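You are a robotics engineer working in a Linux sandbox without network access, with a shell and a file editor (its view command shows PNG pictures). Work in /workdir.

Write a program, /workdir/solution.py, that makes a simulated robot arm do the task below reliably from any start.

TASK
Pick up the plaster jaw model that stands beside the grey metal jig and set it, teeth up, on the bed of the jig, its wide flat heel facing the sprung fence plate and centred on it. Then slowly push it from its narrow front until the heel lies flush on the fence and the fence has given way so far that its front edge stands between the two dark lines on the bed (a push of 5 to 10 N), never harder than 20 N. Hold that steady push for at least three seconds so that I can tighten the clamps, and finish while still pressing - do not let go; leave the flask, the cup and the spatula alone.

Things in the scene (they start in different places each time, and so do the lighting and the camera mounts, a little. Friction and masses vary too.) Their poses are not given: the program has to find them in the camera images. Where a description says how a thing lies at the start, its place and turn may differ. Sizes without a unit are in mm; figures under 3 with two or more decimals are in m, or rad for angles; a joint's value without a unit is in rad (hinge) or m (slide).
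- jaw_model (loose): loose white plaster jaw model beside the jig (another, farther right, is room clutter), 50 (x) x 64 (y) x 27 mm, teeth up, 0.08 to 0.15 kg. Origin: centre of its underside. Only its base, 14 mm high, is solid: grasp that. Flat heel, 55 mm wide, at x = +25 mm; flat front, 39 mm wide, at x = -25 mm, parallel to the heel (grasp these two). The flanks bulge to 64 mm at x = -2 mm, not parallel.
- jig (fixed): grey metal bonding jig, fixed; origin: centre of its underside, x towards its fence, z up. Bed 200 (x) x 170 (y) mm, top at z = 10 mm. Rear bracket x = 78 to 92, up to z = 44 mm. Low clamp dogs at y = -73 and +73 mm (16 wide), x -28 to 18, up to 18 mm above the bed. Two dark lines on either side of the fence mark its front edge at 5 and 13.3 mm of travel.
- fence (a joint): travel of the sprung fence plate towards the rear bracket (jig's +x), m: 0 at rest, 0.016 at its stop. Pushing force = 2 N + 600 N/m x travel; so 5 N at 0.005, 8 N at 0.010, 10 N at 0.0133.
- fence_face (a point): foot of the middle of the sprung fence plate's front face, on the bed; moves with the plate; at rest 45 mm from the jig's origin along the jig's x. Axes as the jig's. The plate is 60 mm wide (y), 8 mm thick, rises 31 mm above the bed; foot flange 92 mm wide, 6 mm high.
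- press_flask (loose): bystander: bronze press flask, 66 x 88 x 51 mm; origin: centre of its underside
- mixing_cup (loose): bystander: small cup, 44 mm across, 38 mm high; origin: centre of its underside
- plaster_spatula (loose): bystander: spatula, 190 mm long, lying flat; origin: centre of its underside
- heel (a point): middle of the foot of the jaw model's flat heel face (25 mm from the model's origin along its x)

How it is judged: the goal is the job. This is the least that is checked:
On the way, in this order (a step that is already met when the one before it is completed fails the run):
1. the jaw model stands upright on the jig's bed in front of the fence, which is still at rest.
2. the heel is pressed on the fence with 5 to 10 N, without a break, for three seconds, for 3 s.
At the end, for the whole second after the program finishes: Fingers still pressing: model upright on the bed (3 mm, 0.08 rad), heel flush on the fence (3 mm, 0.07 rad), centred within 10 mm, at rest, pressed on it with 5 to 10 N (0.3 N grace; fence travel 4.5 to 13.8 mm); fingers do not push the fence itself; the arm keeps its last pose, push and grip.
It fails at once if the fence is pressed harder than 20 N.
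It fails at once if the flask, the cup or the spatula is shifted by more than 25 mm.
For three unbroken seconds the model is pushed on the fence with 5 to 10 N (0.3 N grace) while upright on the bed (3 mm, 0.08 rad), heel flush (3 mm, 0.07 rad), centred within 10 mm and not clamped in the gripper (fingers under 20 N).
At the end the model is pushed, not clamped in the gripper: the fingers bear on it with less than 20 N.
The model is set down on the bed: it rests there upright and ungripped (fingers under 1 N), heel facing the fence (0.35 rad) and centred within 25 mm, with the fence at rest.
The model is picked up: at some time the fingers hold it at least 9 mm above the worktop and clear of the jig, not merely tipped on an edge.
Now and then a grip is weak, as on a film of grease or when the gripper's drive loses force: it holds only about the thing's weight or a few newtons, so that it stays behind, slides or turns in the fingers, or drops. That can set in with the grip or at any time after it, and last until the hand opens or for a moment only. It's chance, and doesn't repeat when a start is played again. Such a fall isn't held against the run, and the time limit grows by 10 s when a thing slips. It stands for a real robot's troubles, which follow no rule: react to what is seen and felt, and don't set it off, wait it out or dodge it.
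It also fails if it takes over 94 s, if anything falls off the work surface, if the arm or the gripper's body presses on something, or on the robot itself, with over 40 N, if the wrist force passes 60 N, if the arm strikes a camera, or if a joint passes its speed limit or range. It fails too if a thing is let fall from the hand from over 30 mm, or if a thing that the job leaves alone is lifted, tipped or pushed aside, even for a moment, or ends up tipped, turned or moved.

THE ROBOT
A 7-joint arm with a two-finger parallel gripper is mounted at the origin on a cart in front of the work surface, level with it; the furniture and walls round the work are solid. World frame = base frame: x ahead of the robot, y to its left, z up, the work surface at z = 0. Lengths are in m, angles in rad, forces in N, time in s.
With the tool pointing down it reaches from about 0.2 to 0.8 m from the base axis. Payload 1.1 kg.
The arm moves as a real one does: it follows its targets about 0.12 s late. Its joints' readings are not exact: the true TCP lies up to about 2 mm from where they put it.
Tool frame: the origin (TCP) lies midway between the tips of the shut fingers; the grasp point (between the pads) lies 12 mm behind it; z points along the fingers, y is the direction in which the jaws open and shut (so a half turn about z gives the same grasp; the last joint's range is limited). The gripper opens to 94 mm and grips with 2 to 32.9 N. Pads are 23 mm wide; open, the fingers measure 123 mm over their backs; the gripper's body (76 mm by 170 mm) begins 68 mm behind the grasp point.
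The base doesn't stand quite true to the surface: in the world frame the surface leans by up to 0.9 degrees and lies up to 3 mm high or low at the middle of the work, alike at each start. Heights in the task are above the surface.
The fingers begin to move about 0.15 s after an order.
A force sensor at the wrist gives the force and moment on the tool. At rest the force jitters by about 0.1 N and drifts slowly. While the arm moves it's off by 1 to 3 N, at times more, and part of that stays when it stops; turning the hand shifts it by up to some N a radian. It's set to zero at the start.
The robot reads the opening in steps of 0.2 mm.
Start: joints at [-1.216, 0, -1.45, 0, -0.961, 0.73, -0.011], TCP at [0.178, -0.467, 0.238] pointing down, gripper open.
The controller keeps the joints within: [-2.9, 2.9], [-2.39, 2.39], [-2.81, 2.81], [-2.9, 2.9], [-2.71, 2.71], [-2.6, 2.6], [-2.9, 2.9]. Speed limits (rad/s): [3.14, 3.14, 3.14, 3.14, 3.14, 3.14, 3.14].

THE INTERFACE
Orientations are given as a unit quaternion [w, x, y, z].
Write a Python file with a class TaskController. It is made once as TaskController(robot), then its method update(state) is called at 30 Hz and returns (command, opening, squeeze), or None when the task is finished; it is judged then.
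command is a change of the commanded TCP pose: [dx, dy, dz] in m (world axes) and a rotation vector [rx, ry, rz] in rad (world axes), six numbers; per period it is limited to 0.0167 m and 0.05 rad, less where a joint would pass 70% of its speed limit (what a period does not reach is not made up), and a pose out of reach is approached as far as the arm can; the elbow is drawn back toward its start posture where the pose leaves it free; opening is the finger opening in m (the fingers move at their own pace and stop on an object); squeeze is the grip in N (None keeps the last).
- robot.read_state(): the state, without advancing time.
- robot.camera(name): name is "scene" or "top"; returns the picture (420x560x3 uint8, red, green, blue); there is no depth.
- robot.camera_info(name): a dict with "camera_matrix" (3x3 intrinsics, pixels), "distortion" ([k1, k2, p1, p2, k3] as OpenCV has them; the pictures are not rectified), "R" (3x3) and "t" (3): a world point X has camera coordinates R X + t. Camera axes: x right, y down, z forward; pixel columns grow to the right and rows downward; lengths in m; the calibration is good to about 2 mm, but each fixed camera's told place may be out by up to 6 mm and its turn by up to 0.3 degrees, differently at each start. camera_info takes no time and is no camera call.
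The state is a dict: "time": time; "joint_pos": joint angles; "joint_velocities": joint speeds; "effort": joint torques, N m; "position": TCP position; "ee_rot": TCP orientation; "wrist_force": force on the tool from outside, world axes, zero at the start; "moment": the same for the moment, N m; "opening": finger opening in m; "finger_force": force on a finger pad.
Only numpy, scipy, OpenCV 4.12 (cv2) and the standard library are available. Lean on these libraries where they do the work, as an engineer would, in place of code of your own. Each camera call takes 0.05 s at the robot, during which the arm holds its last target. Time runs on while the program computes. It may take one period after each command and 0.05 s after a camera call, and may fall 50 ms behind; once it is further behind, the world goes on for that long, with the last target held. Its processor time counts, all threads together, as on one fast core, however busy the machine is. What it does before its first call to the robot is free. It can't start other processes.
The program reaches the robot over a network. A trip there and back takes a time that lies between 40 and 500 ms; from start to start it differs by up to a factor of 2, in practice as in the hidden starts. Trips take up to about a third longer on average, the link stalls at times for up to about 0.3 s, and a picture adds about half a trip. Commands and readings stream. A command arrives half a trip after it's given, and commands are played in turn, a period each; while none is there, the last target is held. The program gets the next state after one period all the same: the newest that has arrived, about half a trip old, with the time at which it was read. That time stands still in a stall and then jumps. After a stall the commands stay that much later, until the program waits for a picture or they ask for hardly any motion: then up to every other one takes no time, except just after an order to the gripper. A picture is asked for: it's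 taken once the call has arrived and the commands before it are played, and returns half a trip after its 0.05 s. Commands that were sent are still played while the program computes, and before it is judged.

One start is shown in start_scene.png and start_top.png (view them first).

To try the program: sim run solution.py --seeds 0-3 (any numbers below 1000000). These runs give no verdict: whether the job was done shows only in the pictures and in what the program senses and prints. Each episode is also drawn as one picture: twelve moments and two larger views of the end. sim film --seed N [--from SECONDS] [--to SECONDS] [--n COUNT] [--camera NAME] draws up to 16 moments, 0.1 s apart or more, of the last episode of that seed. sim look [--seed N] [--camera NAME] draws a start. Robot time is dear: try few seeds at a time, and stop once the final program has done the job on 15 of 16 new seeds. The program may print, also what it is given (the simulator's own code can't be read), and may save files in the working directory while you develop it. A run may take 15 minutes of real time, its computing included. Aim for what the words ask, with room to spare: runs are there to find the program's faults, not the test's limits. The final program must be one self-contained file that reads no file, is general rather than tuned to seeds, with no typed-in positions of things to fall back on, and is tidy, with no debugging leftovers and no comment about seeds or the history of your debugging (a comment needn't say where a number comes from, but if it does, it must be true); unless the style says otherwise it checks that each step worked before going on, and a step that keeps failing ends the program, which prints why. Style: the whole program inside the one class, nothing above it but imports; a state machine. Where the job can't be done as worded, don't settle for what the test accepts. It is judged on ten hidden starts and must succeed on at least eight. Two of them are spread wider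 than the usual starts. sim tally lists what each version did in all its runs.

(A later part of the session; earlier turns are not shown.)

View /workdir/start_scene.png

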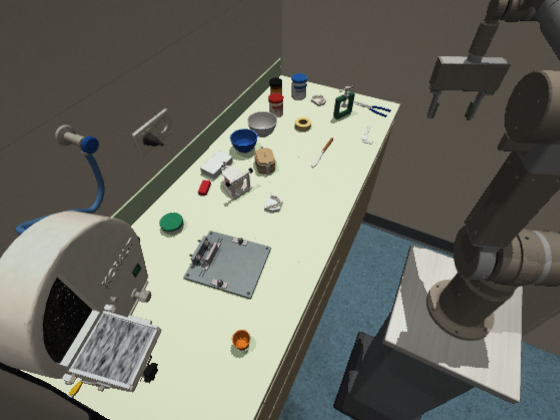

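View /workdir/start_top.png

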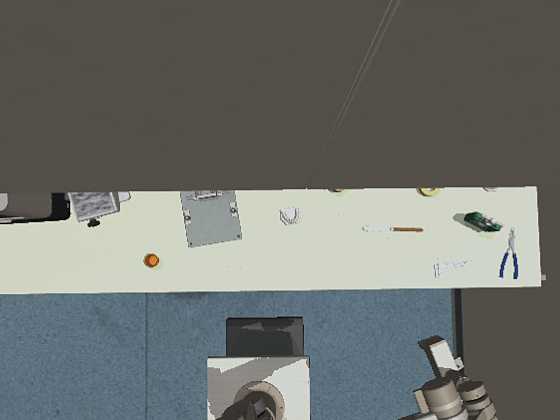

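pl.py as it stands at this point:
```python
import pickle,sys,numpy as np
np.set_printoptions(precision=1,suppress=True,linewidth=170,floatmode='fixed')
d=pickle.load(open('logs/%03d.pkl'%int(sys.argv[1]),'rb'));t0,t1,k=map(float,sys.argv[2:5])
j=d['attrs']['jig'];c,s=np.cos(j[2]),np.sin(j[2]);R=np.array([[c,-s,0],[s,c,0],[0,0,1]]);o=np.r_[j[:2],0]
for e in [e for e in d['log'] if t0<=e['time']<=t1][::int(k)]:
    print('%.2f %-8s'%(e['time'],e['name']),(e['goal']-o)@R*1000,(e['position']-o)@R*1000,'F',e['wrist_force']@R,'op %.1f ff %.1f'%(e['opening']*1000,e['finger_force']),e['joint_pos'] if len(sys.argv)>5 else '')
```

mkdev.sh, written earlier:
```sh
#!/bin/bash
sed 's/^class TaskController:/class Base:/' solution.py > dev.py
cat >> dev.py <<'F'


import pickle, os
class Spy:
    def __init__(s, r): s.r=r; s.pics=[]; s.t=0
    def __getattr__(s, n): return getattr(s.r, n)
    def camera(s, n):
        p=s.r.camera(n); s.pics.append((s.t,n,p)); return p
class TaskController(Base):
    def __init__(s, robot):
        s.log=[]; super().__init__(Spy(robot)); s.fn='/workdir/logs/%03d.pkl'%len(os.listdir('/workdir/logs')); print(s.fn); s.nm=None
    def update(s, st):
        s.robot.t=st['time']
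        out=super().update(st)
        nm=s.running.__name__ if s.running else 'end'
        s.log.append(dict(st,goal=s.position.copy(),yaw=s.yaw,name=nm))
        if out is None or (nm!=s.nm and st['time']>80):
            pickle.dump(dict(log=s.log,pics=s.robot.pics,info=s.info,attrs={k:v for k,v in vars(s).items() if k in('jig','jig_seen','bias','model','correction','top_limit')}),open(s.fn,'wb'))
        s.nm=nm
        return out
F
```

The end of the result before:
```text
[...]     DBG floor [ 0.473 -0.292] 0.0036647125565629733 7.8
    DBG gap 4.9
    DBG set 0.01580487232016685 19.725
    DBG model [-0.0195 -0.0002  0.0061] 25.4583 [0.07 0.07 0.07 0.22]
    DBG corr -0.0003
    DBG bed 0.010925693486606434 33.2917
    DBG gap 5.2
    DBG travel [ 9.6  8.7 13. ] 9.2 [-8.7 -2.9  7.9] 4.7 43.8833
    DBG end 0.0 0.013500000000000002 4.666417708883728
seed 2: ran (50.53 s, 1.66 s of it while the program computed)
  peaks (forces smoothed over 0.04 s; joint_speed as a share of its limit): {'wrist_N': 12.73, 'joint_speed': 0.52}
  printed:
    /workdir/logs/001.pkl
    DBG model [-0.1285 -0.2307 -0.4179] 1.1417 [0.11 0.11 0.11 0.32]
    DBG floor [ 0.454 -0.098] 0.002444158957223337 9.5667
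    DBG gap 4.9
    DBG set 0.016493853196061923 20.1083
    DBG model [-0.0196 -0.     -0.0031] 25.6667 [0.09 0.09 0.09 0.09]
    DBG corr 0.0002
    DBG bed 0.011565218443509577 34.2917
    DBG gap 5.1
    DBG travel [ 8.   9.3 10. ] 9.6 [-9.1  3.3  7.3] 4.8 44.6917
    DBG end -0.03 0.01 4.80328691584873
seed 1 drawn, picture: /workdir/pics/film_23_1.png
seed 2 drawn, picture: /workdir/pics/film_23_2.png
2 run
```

```bash
cd /workdir; sed -i "s|s.fn='/workdir/logs/%03d.pkl'%len(os.listdir('/workdir/logs'))|s.fn='/workdir/logs/%03d.pkl'%len(os.listdir('/workdir/logs'))|" mkdev.sh; ls logs; python3 - <<'E'
s=open('mkdev.sh').read()
s=s.replace("'/workdir/logs/%03d.pkl'%len(os.listdir('/workdir/logs'))","'/workdir/logs/%03d.pkl'%(int(abs(s.info['top']['t'][0])*1e9)%100000)")
open('mkdev.sh','w').write(s)
E
python3 pl.py 1 7 22 5; python3 pl.py 1 34 45 5
```

View /workdir/pics/film_23_1.png

```text
000.pkl
001.pkl
7.00 grasp    [-128.5 -230.7   14.7] [-128.2 -231.4   17.7] F [ 0.1 -0.1  0.1] op 74.1 ff 0.0 
7.17 grasp    [-128.5 -230.7   13.3] [-128.3 -231.4   16.1] F [ 0.1 -0.0  0.1] op 74.1 ff 0.0 
7.33 grasp    [-128.5 -230.7   12.0] [-128.5 -231.4   15.3] F [-0.2 -0.2  0.2] op 74.1 ff 0.0 
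7.50 grasp    [-128.5 -230.7   12.0] [-127.9 -231.4   15.1] F [-0.2 -0.2  0.1] op 74.1 ff 0.0 
7.67 grasp    [-128.5 -230.7   10.3] [-128.5 -231.4   13.0] F [ 0.0 -0.3  0.0] op 74.1 ff 0.0 
7.83 grasp    [-128.5 -230.7    9.3] [-128.5 -231.4   12.6] F [-0.1 -0.3 -0.0] op 74.1 ff 0.0 
8.01 grasp    [-128.5 -230.7    9.0] [-127.8 -231.4   12.1] F [-0.1 -0.2  0.3] op 74.1 ff 0.0 
8.16 grasp    [-128.5 -230.7    7.7] [-128.5 -231.4   10.2] F [-0.1 -0.2  0.1] op 74.1 ff 0.0 
8.32 grasp    [-128.5 -230.7    6.7] [-128.5 -231.4    9.9] F [-0.1 -0.1  0.1] op 74.1 ff 0.0 
8.48 grasp    [-128.5 -230.7    6.3] [-127.9 -231.4    9.6] F [ 0.1 -0.2  0.1] op 74.1 ff 0.0 
8.66 grasp    [-128.5 -230.7    4.7] [-128.5 -231.4    7.6] F [ 0.0 -0.2 -0.1] op 74.1 ff 0.0 
8.82 grasp    [-128.5 -230.7    4.0] [-128.5 -231.4    7.2] F [ 0.0 -0.3  0.0] op 74.1 ff 0.0 
9.00 grasp    [-128.5 -230.7    3.3] [-127.8 -231.4    6.5] F [-0.0 -0.2  0.3] op 74.1 ff 0.0 
9.18 grasp    [-128.5 -230.7    1.7] [-128.6 -231.4    4.6] F [-0.0 -0.2 -0.1] op 74.1 ff 0.0 
9.32 grasp    [-128.5 -230.7    1.3] [-128.4 -230.9    4.6] F [ 0.1 -0.2 -0.0] op 74.1 ff 0.0 
9.50 grasp    [-128.5 -230.7    0.3] [-127.9 -230.9    3.4] F [ 0.0 -0.4 -0.1] op 74.1 ff 0.0 
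9.62 grasp    [-128.5 -230.7    5.7] [-128.4 -230.9    2.4] F [-1.7 -0.2  5.6] op 73.9 ff 2.7 
9.80 grasp    [-128.5 -230.7   11.4] [-128.3 -230.9    2.4] F [-1.7 -0.1  6.1] op 73.9 ff 3.0 
9.99 grasp    [-128.5 -230.7   11.4] [-128.3 -230.9    2.4] F [-2.7 -0.1  6.6] op 73.9 ff 3.2 
10.15 grasp    [-128.5 -230.7   11.4] [-129.2 -231.0    2.9] F [ 0.2 -0.3 -0.2] op 74.1 ff 0.0 
10.33 grasp    [-128.5 -230.7   11.4] [-132.0 -231.0    6.7] F [-0.0 -0.3 -0.2] op 74.1 ff 0.0 
10.48 grasp    [-128.5 -230.7   11.4] [-129.8 -231.0    9.8] F [-0.3 -0.2 -0.2] op 74.1 ff 0.0 
10.67 grasp    [-128.5 -230.7    9.1] [-128.7 -231.0   11.5] F [-0.0 -0.1 -0.3] op 74.1 ff 0.0 
10.82 grasp    [-128.5 -230.7    6.1] [-128.4 -230.9   12.0] F [ 0.0 -0.3 -0.1] op 74.1 ff 0.0 
11.00 grasp    [-128.5 -230.7    5.9] [-128.4 -230.9   12.0] F [-0.1 -0.1 -0.1] op 74.1 ff 0.0 
11.17 grasp    [-128.5 -230.7    5.9] [-127.4 -230.9   12.0] F [-0.5 -0.1  0.1] op 74.1 ff 0.0 
11.32 grasp    [-128.5 -230.7    5.9] [-126.1 -230.9   10.6] F [-0.3 -0.3 -0.0] op 74.1 ff 0.0 
11.50 grasp    [-128.5 -230.7    5.9] [-126.1 -230.9    9.2] F [-0.2 -0.3  0.0] op 74.1 ff 0.0 
11.67 grasp    [-128.5 -230.7    5.9] [-127.2 -230.9    7.9] F [-0.1 -0.1 -0.1] op 74.1 ff 0.0 
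11.82 grasp    [-128.5 -230.7    5.9] [-128.1 -230.9    7.1] F [ 0.0 -0.3  0.2] op 74.1 ff 0.0 
12.00 grasp    [-128.5 -230.7    5.9] [-128.4 -230.9    6.9] F [ 0.1 -0.2  0.2] op 74.1 ff 0.0 
12.17 grasp    [-128.5 -230.7    5.9] [-128.2 -230.9    6.8] F [ 0.1  0.1 -0.1] op 71.7 ff 0.0 
12.33 grasp    [-128.5 -230.7    5.9] [-127.9 -230.9    6.8] F [ 0.0 -0.2  0.4] op 49.6 ff 25.0 
12.50 grasp    [-128.5 -230.7    5.9] [-127.9 -230.9    6.8] F [-0.1 -0.3  0.5] op 49.6 ff 25.0 
12.66 carry    [-128.5 -230.7    6.1] [-127.9 -230.9    6.8] F [-0.1 -0.2  0.6] op 49.6 ff 25.0 
12.84 carry    [-128.5 -230.7   11.1] [-127.9 -230.9    6.8] F [ 0.1 -0.1  0.6] op 49.6 ff 25.0 
12.99 carry    [-128.5 -230.7   20.4] [-127.9 -231.0    6.8] F [ 0.0 -0.3  0.6] op 49.6 ff 25.0 
13.18 carry    [-128.5 -230.7   28.6] [-128.0 -230.9    6.9] F [ 0.6 -0.2  0.2] op 49.6 ff 25.0 
13.33 carry    [-128.3 -230.5   30.9] [-133.1 -231.1   10.8] F [-0.5  0.0 -1.8] op 49.6 ff 25.0 
13.50 carry    [-122.9 -221.6   30.9] [-130.2 -231.0   23.6] F [ 0.2 -0.2 -0.9] op 49.6 ff 25.0 
13.67 carry    [-111.1 -202.3   30.9] [-128.4 -230.9   30.8] F [ 0.1 -0.2 -0.9] op 49.6 ff 25.0 
13.84 carry    [ -96.2 -177.9   30.9] [-125.0 -226.2   34.4] F [-0.1 -0.9 -0.9] op 49.6 ff 25.0 
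13.98 carry    [ -82.1 -154.7   30.9] [-118.0 -214.0   34.5] F [-0.2 -0.3 -0.7] op 49.6 ff 25.0 
14.18 carry    [ -72.5 -139.1   30.9] [-102.3 -188.0   32.8] F [ 0.2 -0.2 -0.7] op 49.6 ff 25.0 
14.32 carry    [ -70.0 -134.7   30.9] [ -89.0 -166.0   32.7] F [ 0.6  0.5 -1.7] op 49.6 ff 25.0 
14.50 carry    [ -70.0 -124.7   30.9] [ -76.3 -145.0   32.5] F [ 0.2 -0.1 -1.1] op 49.6 ff 25.0 
14.67 carry    [ -70.0 -102.8   30.9] [ -70.5 -135.5   32.0] F [ 0.3  0.6 -0.6] op 49.6 ff 25.0 
14.83 carry    [-70.0 -74.6  30.9] [ -70.1 -131.1   32.0] F [-0.3 -0.7 -1.0] op 49.6 ff 25.0 
14.99 carry    [-70.0 -47.1  30.9] [ -69.7 -115.5   32.1] F [-0.6 -1.1 -1.0] op 49.6 ff 25.0 
15.18 carry    [-70.0 -27.2  30.9] [-69.6 -86.6  31.9] F [-0.8  0.3 -1.2] op 49.6 ff 25.0 
15.33 carry    [-70.0 -20.0  30.9] [-69.7 -59.1  31.7] F [-0.5  0.4 -0.3] op 49.6 ff 25.0 
15.49 carry    [-58.9 -15.6  30.9] [-69.7 -36.1  31.7] F [-0.4 -0.0 -0.5] op 49.6 ff 25.0 
15.68 carry    [-35.4  -6.2  30.9] [-69.8 -21.8  31.6] F [ 0.1  0.6 -1.1] op 49.6 ff 25.0 
15.84 carry    [-20.5  -0.2  30.9] [-65.2 -18.4  32.1] F [-0.8 -0.4 -0.7] op 49.6 ff 25.0 
16.00 carry    [-20.0  -0.0  30.9] [-46.0 -10.3  32.3] F [-0.1 -0.9 -1.1] op 49.6 ff 25.0 
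16.15 carry    [-20.0  -0.0  30.9] [-27.0  -2.3  31.6] F [ 0.0 -0.4 -1.4] op 49.6 ff 25.0 
16.32 set_down [-20.0  -0.0  30.6] [-20.4   0.5  31.2] F [ 0.1 -0.1 -1.0] op 49.6 ff 25.0 
16.51 set_down [-20.0  -0.0  28.9] [-20.4   0.5  31.3] F [-0.0 -0.2 -1.0] op 49.6 ff 25.0 
16.68 set_down [-20.0  -0.0  27.9] [-20.4   0.5  31.3] F [-0.2 -0.3 -1.0] op 49.6 ff 25.0 
16.79 set_down [-20.0  -0.0  27.9] [-20.3   0.5  31.3] F [ 0.0 -0.2 -1.1] op 49.6 ff 25.0 
17.00 set_down [-20.0  -0.0  27.3] [-19.8   0.8  30.0] F [ 0.2 -0.4 -1.2] op 49.6 ff 25.0 
17.16 set_down [-20.0  -0.0  26.3] [-19.7   0.8  29.4] F [-0.2 -0.2 -1.0] op 49.6 ff 25.0 
17.32 set_down [-20.0  -0.0  25.9] [-19.2   0.2  29.1] F [-0.1  0.0 -1.0] op 49.6 ff 25.0 
17.50 set_down [-20.0  -0.0  24.9] [-18.8  -0.3  28.0] F [ 0.1 -0.3 -1.3] op 49.6 ff 25.0 
17.68 set_down [-20.0  -0.0  24.6] [-18.8   0.1  27.6] F [-0.0 -0.1 -1.1] op 49.6 ff 25.0 
17.82 set_down [-20.0  -0.0  23.9] [-18.6   0.1  27.2] F [-0.0  0.0 -1.1] op 49.6 ff 25.0 
18.00 set_down [-20.0  -0.0  23.3] [-18.5   0.2  26.5] F [-0.0 -0.2 -1.0] op 49.6 ff 25.0 
18.15 set_down [-20.0  -0.0  22.9] [-18.4   0.2  26.3] F [-0.1 -0.2 -1.1] op 49.6 ff 25.0 
18.32 set_down [-20.0  -0.0  22.6] [-18.6   0.1  25.7] F [ 0.2  0.0 -0.9] op 49.6 ff 25.0 
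18.50 set_down [-20.0  -0.0  21.3] [-19.6  -0.3  24.4] F [-0.1  0.2 -1.1] op 49.6 ff 25.0 
18.67 set_down [-20.0  -0.0  20.6] [-19.8  -0.4  23.7] F [ 0.1 -0.1 -0.9] op 49.6 ff 25.0 
18.83 set_down [-20.0  -0.0  19.6] [-20.0  -0.4  22.6] F [ 0.2  0.0 -1.0] op 49.6 ff 25.0 
18.97 set_down [-20.0  -0.0  18.6] [-20.2  -0.6  21.8] F [ 0.0  0.1 -1.0] op 49.6 ff 25.0 
19.18 set_down [-20.0  -0.0  18.3] [-20.5  -0.6  20.5] F [-0.2  0.0 -1.0] op 49.6 ff 25.0 
19.32 set_down [-20.0  -0.0  16.9] [-20.5  -0.6  20.2] F [-0.2 -0.0 -0.8] op 49.6 ff 25.0 
19.49 set_down [-20.0  -0.0  16.3] [-20.4  -0.6  19.6] F [-0.1 -0.1 -1.1] op 49.6 ff 25.0 
19.65 set_down [-20.0  -0.0  15.6] [-20.0  -0.4  18.6] F [ 0.1 -0.1 -1.0] op 49.6 ff 25.0 
19.82 set_down [-20.0  -0.0  13.9] [-20.2  -0.5  17.2] F [-0.0 -0.1 -0.9] op 49.6 ff 25.0 
20.00 set_down [-20.0  -0.0  13.6] [-19.9  -0.4  16.9] F [-0.0 -0.3 -1.0] op 49.6 ff 25.0 
20.16 set_down [-20.0  -0.0  16.0] [-19.7  -0.3  16.5] F [-1.6 -0.5  5.4] op 49.6 ff 25.0 
20.33 set_down [-20.0  -0.0  17.5] [-19.4  -0.2  16.5] F [-1.6 -0.8  6.8] op 49.6 ff 25.0 
20.50 set_down [-20.0  -0.0  17.5] [-19.4  -0.2  16.5] F [-1.9 -0.8  7.0] op 49.6 ff 25.0 
20.67 withdraw [-20.0  -0.0  17.5] [-19.4  -0.2  16.5] F [-1.9 -0.9  7.0] op 49.6 ff 25.0 
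20.83 withdraw [-20.0  -0.0  17.5] [-19.4  -0.2  16.5] F [-1.9 -0.8  6.9] op 49.6 ff 25.0 
21.01 withdraw [-20.0  -0.0  17.5] [-19.3  -0.1  16.3] F [1.1 0.6 0.1] op 51.2 ff 0.0 
21.17 withdraw [-20.0  -0.0  17.5] [-19.4  -0.2  16.3] F [-0.3 -0.3 -0.2] op 56.4 ff 0.0 
21.33 withdraw [-20.0  -0.0  17.5] [-19.3  -0.2  16.4] F [-0.0 -0.0  0.3] op 56.6 ff 0.0 
21.50 withdraw [-20.0  -0.0  19.0] [-20.3  -0.6  16.2] F [ 0.1 -0.0 -0.0] op 56.6 ff 0.0 
21.67 withdraw [-20.0  -0.0  34.6] [-20.7  -0.7  16.2] F [-0.2 -0.1  0.3] op 56.6 ff 0.0 
21.83 withdraw [-20.0  -0.0  58.4] [-21.2  -0.9  16.1] F [ 0.5 -0.3 -0.2] op 56.6 ff 0.0 
34.02 approach [-69.4  -0.0   9.8] [-69.2  -0.6  12.8] F [-0.0 -0.2  0.0] op 0.4 ff 0.0 
34.18 approach [-69.4  -0.0   9.2] [-69.1  -0.6  12.3] F [-0.1 -0.1  0.2] op 0.4 ff 0.0 
34.36 approach [-69.4  -0.0  12.2] [-69.0  -0.5  11.6] F [-1.2 -0.7  5.2] op 0.4 ff 2.6 
34.47 approach [-69.4  -0.0  20.6] [-69.0  -0.5  11.5] F [-1.8 -0.9  5.8] op 0.4 ff 2.8 
34.67 approach [-69.4  -0.0  20.6] [-69.0  -0.5  11.5] F [-3.1 -1.5 12.4] op 0.4 ff 6.2 
34.85 approach [-69.4  -0.0  20.6] [-69.0  -0.6  11.5] F [-1.4 -0.7 10.8] op 0.4 ff 5.4 
35.01 approach [-69.4  -0.0  20.6] [-71.7  -1.8  12.7] F [-0.5 -0.0 -0.3] op 0.4 ff 0.0 
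35.17 approach [-69.4  -0.0  20.6] [-71.8  -1.8  16.1] F [-0.3 -0.0 -0.5] op 0.4 ff 0.0 
35.37 approach [-69.4  -0.0  20.1] [-69.7  -0.9  19.9] F [-0.2 -0.1 -0.0] op 0.4 ff 0.0 
35.52 approach [-69.4  -0.0  16.7] [-69.3  -0.7  20.9] F [-0.3 -0.1 -0.1] op 0.4 ff 0.0 
35.70 approach [-69.4  -0.0  15.1] [-69.2  -0.6  21.1] F [-0.2 -0.2 -0.1] op 0.4 ff 0.0 
35.87 approach [-69.4  -0.0  15.1] [-69.2  -0.6  21.1] F [ 0.1 -0.1 -0.2] op 0.4 ff 0.0 
36.02 approach [-69.4  -0.0  15.1] [-68.1  -0.2  21.1] F [ 0.0 -0.0 -0.0] op 0.4 ff 0.0 
36.19 approach [-69.4  -0.0  15.1] [-67.4   0.2  19.9] F [-0.1  0.1  0.2] op 0.4 ff 0.0 
36.37 approach [-69.4  -0.0  15.1] [-67.5   0.1  18.2] F [-0.1  0.1  0.0] op 0.4 ff 0.0 
36.52 approach [-69.4  -0.0  15.1] [-68.0  -0.1  17.2] F [-0.1 -0.1  0.1] op 0.4 ff 0.0 
36.70 push     [-69.2  -0.0  15.1] [-69.0  -0.5  16.2] F [-0.0 -0.2  0.2] op 0.4 ff 0.0 
36.86 push     [-68.6  -0.0  15.1] [-69.1  -0.6  16.0] F [-0.0 -0.2  0.0] op 0.4 ff 0.0 
37.02 push     [-67.5  -0.0  15.1] [-69.4  -0.2  15.9] F [-0.0  0.0  0.1] op 0.4 ff 0.0 
37.20 push     [-65.9  -0.0  15.1] [-69.5  -0.3  15.2] F [-0.1 -0.3 -0.1] op 0.4 ff 0.0 
37.35 push     [-64.0  -0.0  15.1] [-69.6  -0.3  14.2] F [-0.1  0.3  0.3] op 0.4 ff 0.0 
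37.53 push     [-61.6  -0.0  15.1] [-69.4  -0.2  13.0] F [-0.4 -0.2  0.1] op 0.4 ff 0.0 
37.59 push     [-59.0  -0.0  15.1] [-68.4   0.2  13.7] F [-0.0 -0.4  0.2] op 0.4 ff 0.0 
37.86 push     [-56.1  -0.0  15.1] [-63.1   0.2  15.5] F [ 0.0 -0.3  0.1] op 0.4 ff 0.0 
38.01 push     [-53.0  -0.0  15.1] [-62.5  -0.2  15.7] F [-0.1 -0.2  0.3] op 0.4 ff 0.0 
38.18 push     [-49.7  -0.0  15.1] [-60.0  -0.2  15.9] F [-0.1 -0.0 -0.1] op 0.4 ff 0.0 
38.36 push     [-46.4  -0.0  15.1] [-57.2  -0.3  15.8] F [-0.4  0.1  0.6] op 0.4 ff 0.2 
38.52 push     [-43.1  -0.0  15.1] [-54.1  -0.3  15.9] F [-0.4 -0.0  0.2] op 0.4 ff 0.2 
38.70 push     [-39.9  -0.0  15.1] [-50.7  -0.3  15.9] F [-0.8 -0.1  0.3] op 0.4 ff 0.2 
38.84 push     [-36.9  -0.0  15.1] [-47.9  -0.3  15.9] F [-0.5 -0.1  0.0] op 0.4 ff 0.2 
39.02 push     [-34.1  -0.0  15.1] [-44.2  -0.3  15.9] F [-0.3 -0.2  0.5] op 0.4 ff 0.2 
39.19 push     [-31.5  -0.0  15.1] [-41.0  -0.3  15.9] F [-0.5  0.0  0.3] op 0.4 ff 0.2 
39.36 push     [-29.3  -0.0  15.1] [-37.9  -0.3  15.9] F [-0.4 -0.3  0.4] op 0.4 ff 0.2 
39.53 push     [-27.5  -0.0  15.1] [-34.9  -0.3  15.9] F [-0.4  0.2  0.1] op 0.4 ff 0.1 
39.69 push     [-26.2  -0.0  15.1] [-32.4  -0.3  15.9] F [-0.4 -0.1  0.3] op 0.4 ff 0.2 
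39.86 push     [-25.2  -0.0  15.1] [-30.0  -0.3  15.9] F [-0.7 -0.1  0.1] op 0.4 ff 0.2 
40.02 push     [-24.8  -0.0  15.1] [-28.1  -0.3  15.9] F [-0.6 -0.2  0.5] op 0.4 ff 0.1 
40.20 push     [-24.4  -0.0  15.1] [-26.4  -0.3  15.9] F [-0.5 -0.4  0.3] op 0.4 ff 0.2 
40.36 push     [-23.7  -0.0  15.1] [-25.4  -0.3  15.9] F [-0.5 -0.2  0.2] op 0.4 ff 0.2 
40.53 push     [-23.0  -0.0  15.1] [-24.8  -0.3  15.9] F [-0.5 -0.2  0.2] op 0.4 ff 0.2 
40.69 push     [-22.4  -0.0  15.1] [-24.2  -0.3  15.9] F [-0.4 -0.0  0.2] op 0.4 ff 0.1 
40.86 push     [-21.7  -0.0  15.1] [-23.6  -0.3  15.9] F [-0.4 -0.3  0.3] op 0.4 ff 0.2 
41.02 push     [-21.0  -0.0  15.1] [-22.9  -0.3  15.9] F [-0.5  0.0  0.1] op 0.4 ff 0.1 
41.19 push     [-20.4  -0.0  15.1] [-22.2  -0.3  15.9] F [-0.6 -0.2  0.4] op 0.4 ff 0.2 
41.37 push     [-19.7  -0.0  15.1] [-21.5  -0.3  15.9] F [-0.5 -0.1  0.3] op 0.4 ff 0.2 
41.53 push     [-19.0  -0.0  15.1] [-21.1  -0.4  15.9] F [-1.1 -0.4  0.9] op 0.4 ff 0.6 
41.67 push     [-18.4  -0.0  15.1] [-21.0  -0.4  15.9] F [-2.9 -0.4  2.2] op 0.4 ff 1.4 
41.86 push     [-17.7  -0.0  15.1] [-20.2  -0.4  15.9] F [-3.6 -0.6  2.7] op 0.4 ff 1.7 
42.03 push     [-17.0  -0.0  15.1] [-19.6  -0.4  15.9] F [-4.1 -0.4  3.1] op 0.4 ff 1.9 
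42.19 push     [-16.4  -0.0  15.1] [-18.9  -0.5  15.9] F [-4.5  0.2  3.2] op 0.4 ff 2.2 
42.35 push     [-15.7  -0.0  15.1] [-18.0  -0.5  15.9] F [-5.0 -0.0  4.0] op 0.4 ff 2.5 
42.53 push     [-15.0  -0.0  15.1] [-17.3  -0.5  15.9] F [-5.4  0.3  4.4] op 0.4 ff 2.7 
42.69 push     [-14.4  -0.0  15.1] [-16.9  -0.5  15.9] F [-5.8  0.1  4.6] op 0.4 ff 2.9 
42.86 push     [-13.7  -0.0  15.1] [-16.4  -0.5  15.9] F [-6.1  0.4  4.9] op 0.4 ff 3.1 
43.02 push     [-13.0  -0.0  15.1] [-15.9  -0.5  15.9] F [-6.5  0.4  5.3] op 0.4 ff 3.3 
43.18 push     [-12.4  -0.0  15.1] [-15.5  -0.5  15.9] F [-6.9  0.4  5.5] op 0.4 ff 3.4 
43.36 push     [-11.7  -0.0  15.1] [-14.9  -0.5  15.9] F [-7.3  0.5  5.5] op 0.4 ff 3.6 
43.52 push     [-11.0  -0.0  15.1] [-14.5  -0.5  15.9] F [-7.6  0.8  6.0] op 0.4 ff 3.8 
43.69 push     [-10.4  -0.0  15.1] [-14.0  -0.5  15.9] F [-8.2  1.0  6.2] op 0.4 ff 4.0 
43.80 push     [-9.7 -0.0 15.1] [-13.7  -0.5  15.9] F [-8.1  1.0  6.3] op 0.4 ff 4.1 
44.01 push     [-9.3 -0.0 15.1] [-13.1  -0.6  16.0] F [-8.6  0.8  6.7] op 0.4 ff 4.3 
44.19 push     [-9.3 -0.0 15.1] [-12.6  -0.6  16.0] F [-9.0  0.9  6.9] op 0.4 ff 4.5 
44.37 push     [-9.3 -0.0 15.1] [-12.2  -0.6  16.0] F [-9.3  1.2  7.1] op 0.4 ff 4.6 
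44.53 push     [-9.3 -0.0 15.1] [-11.8  -0.6  16.0] F [-9.7  1.0  7.4] op 0.4 ff 4.8 
44.69 hold     [-9.3 -0.0 15.1] [-11.7  -0.6  16.0] F [-9.6  1.0  7.3] op 0.4 ff 4.8
```

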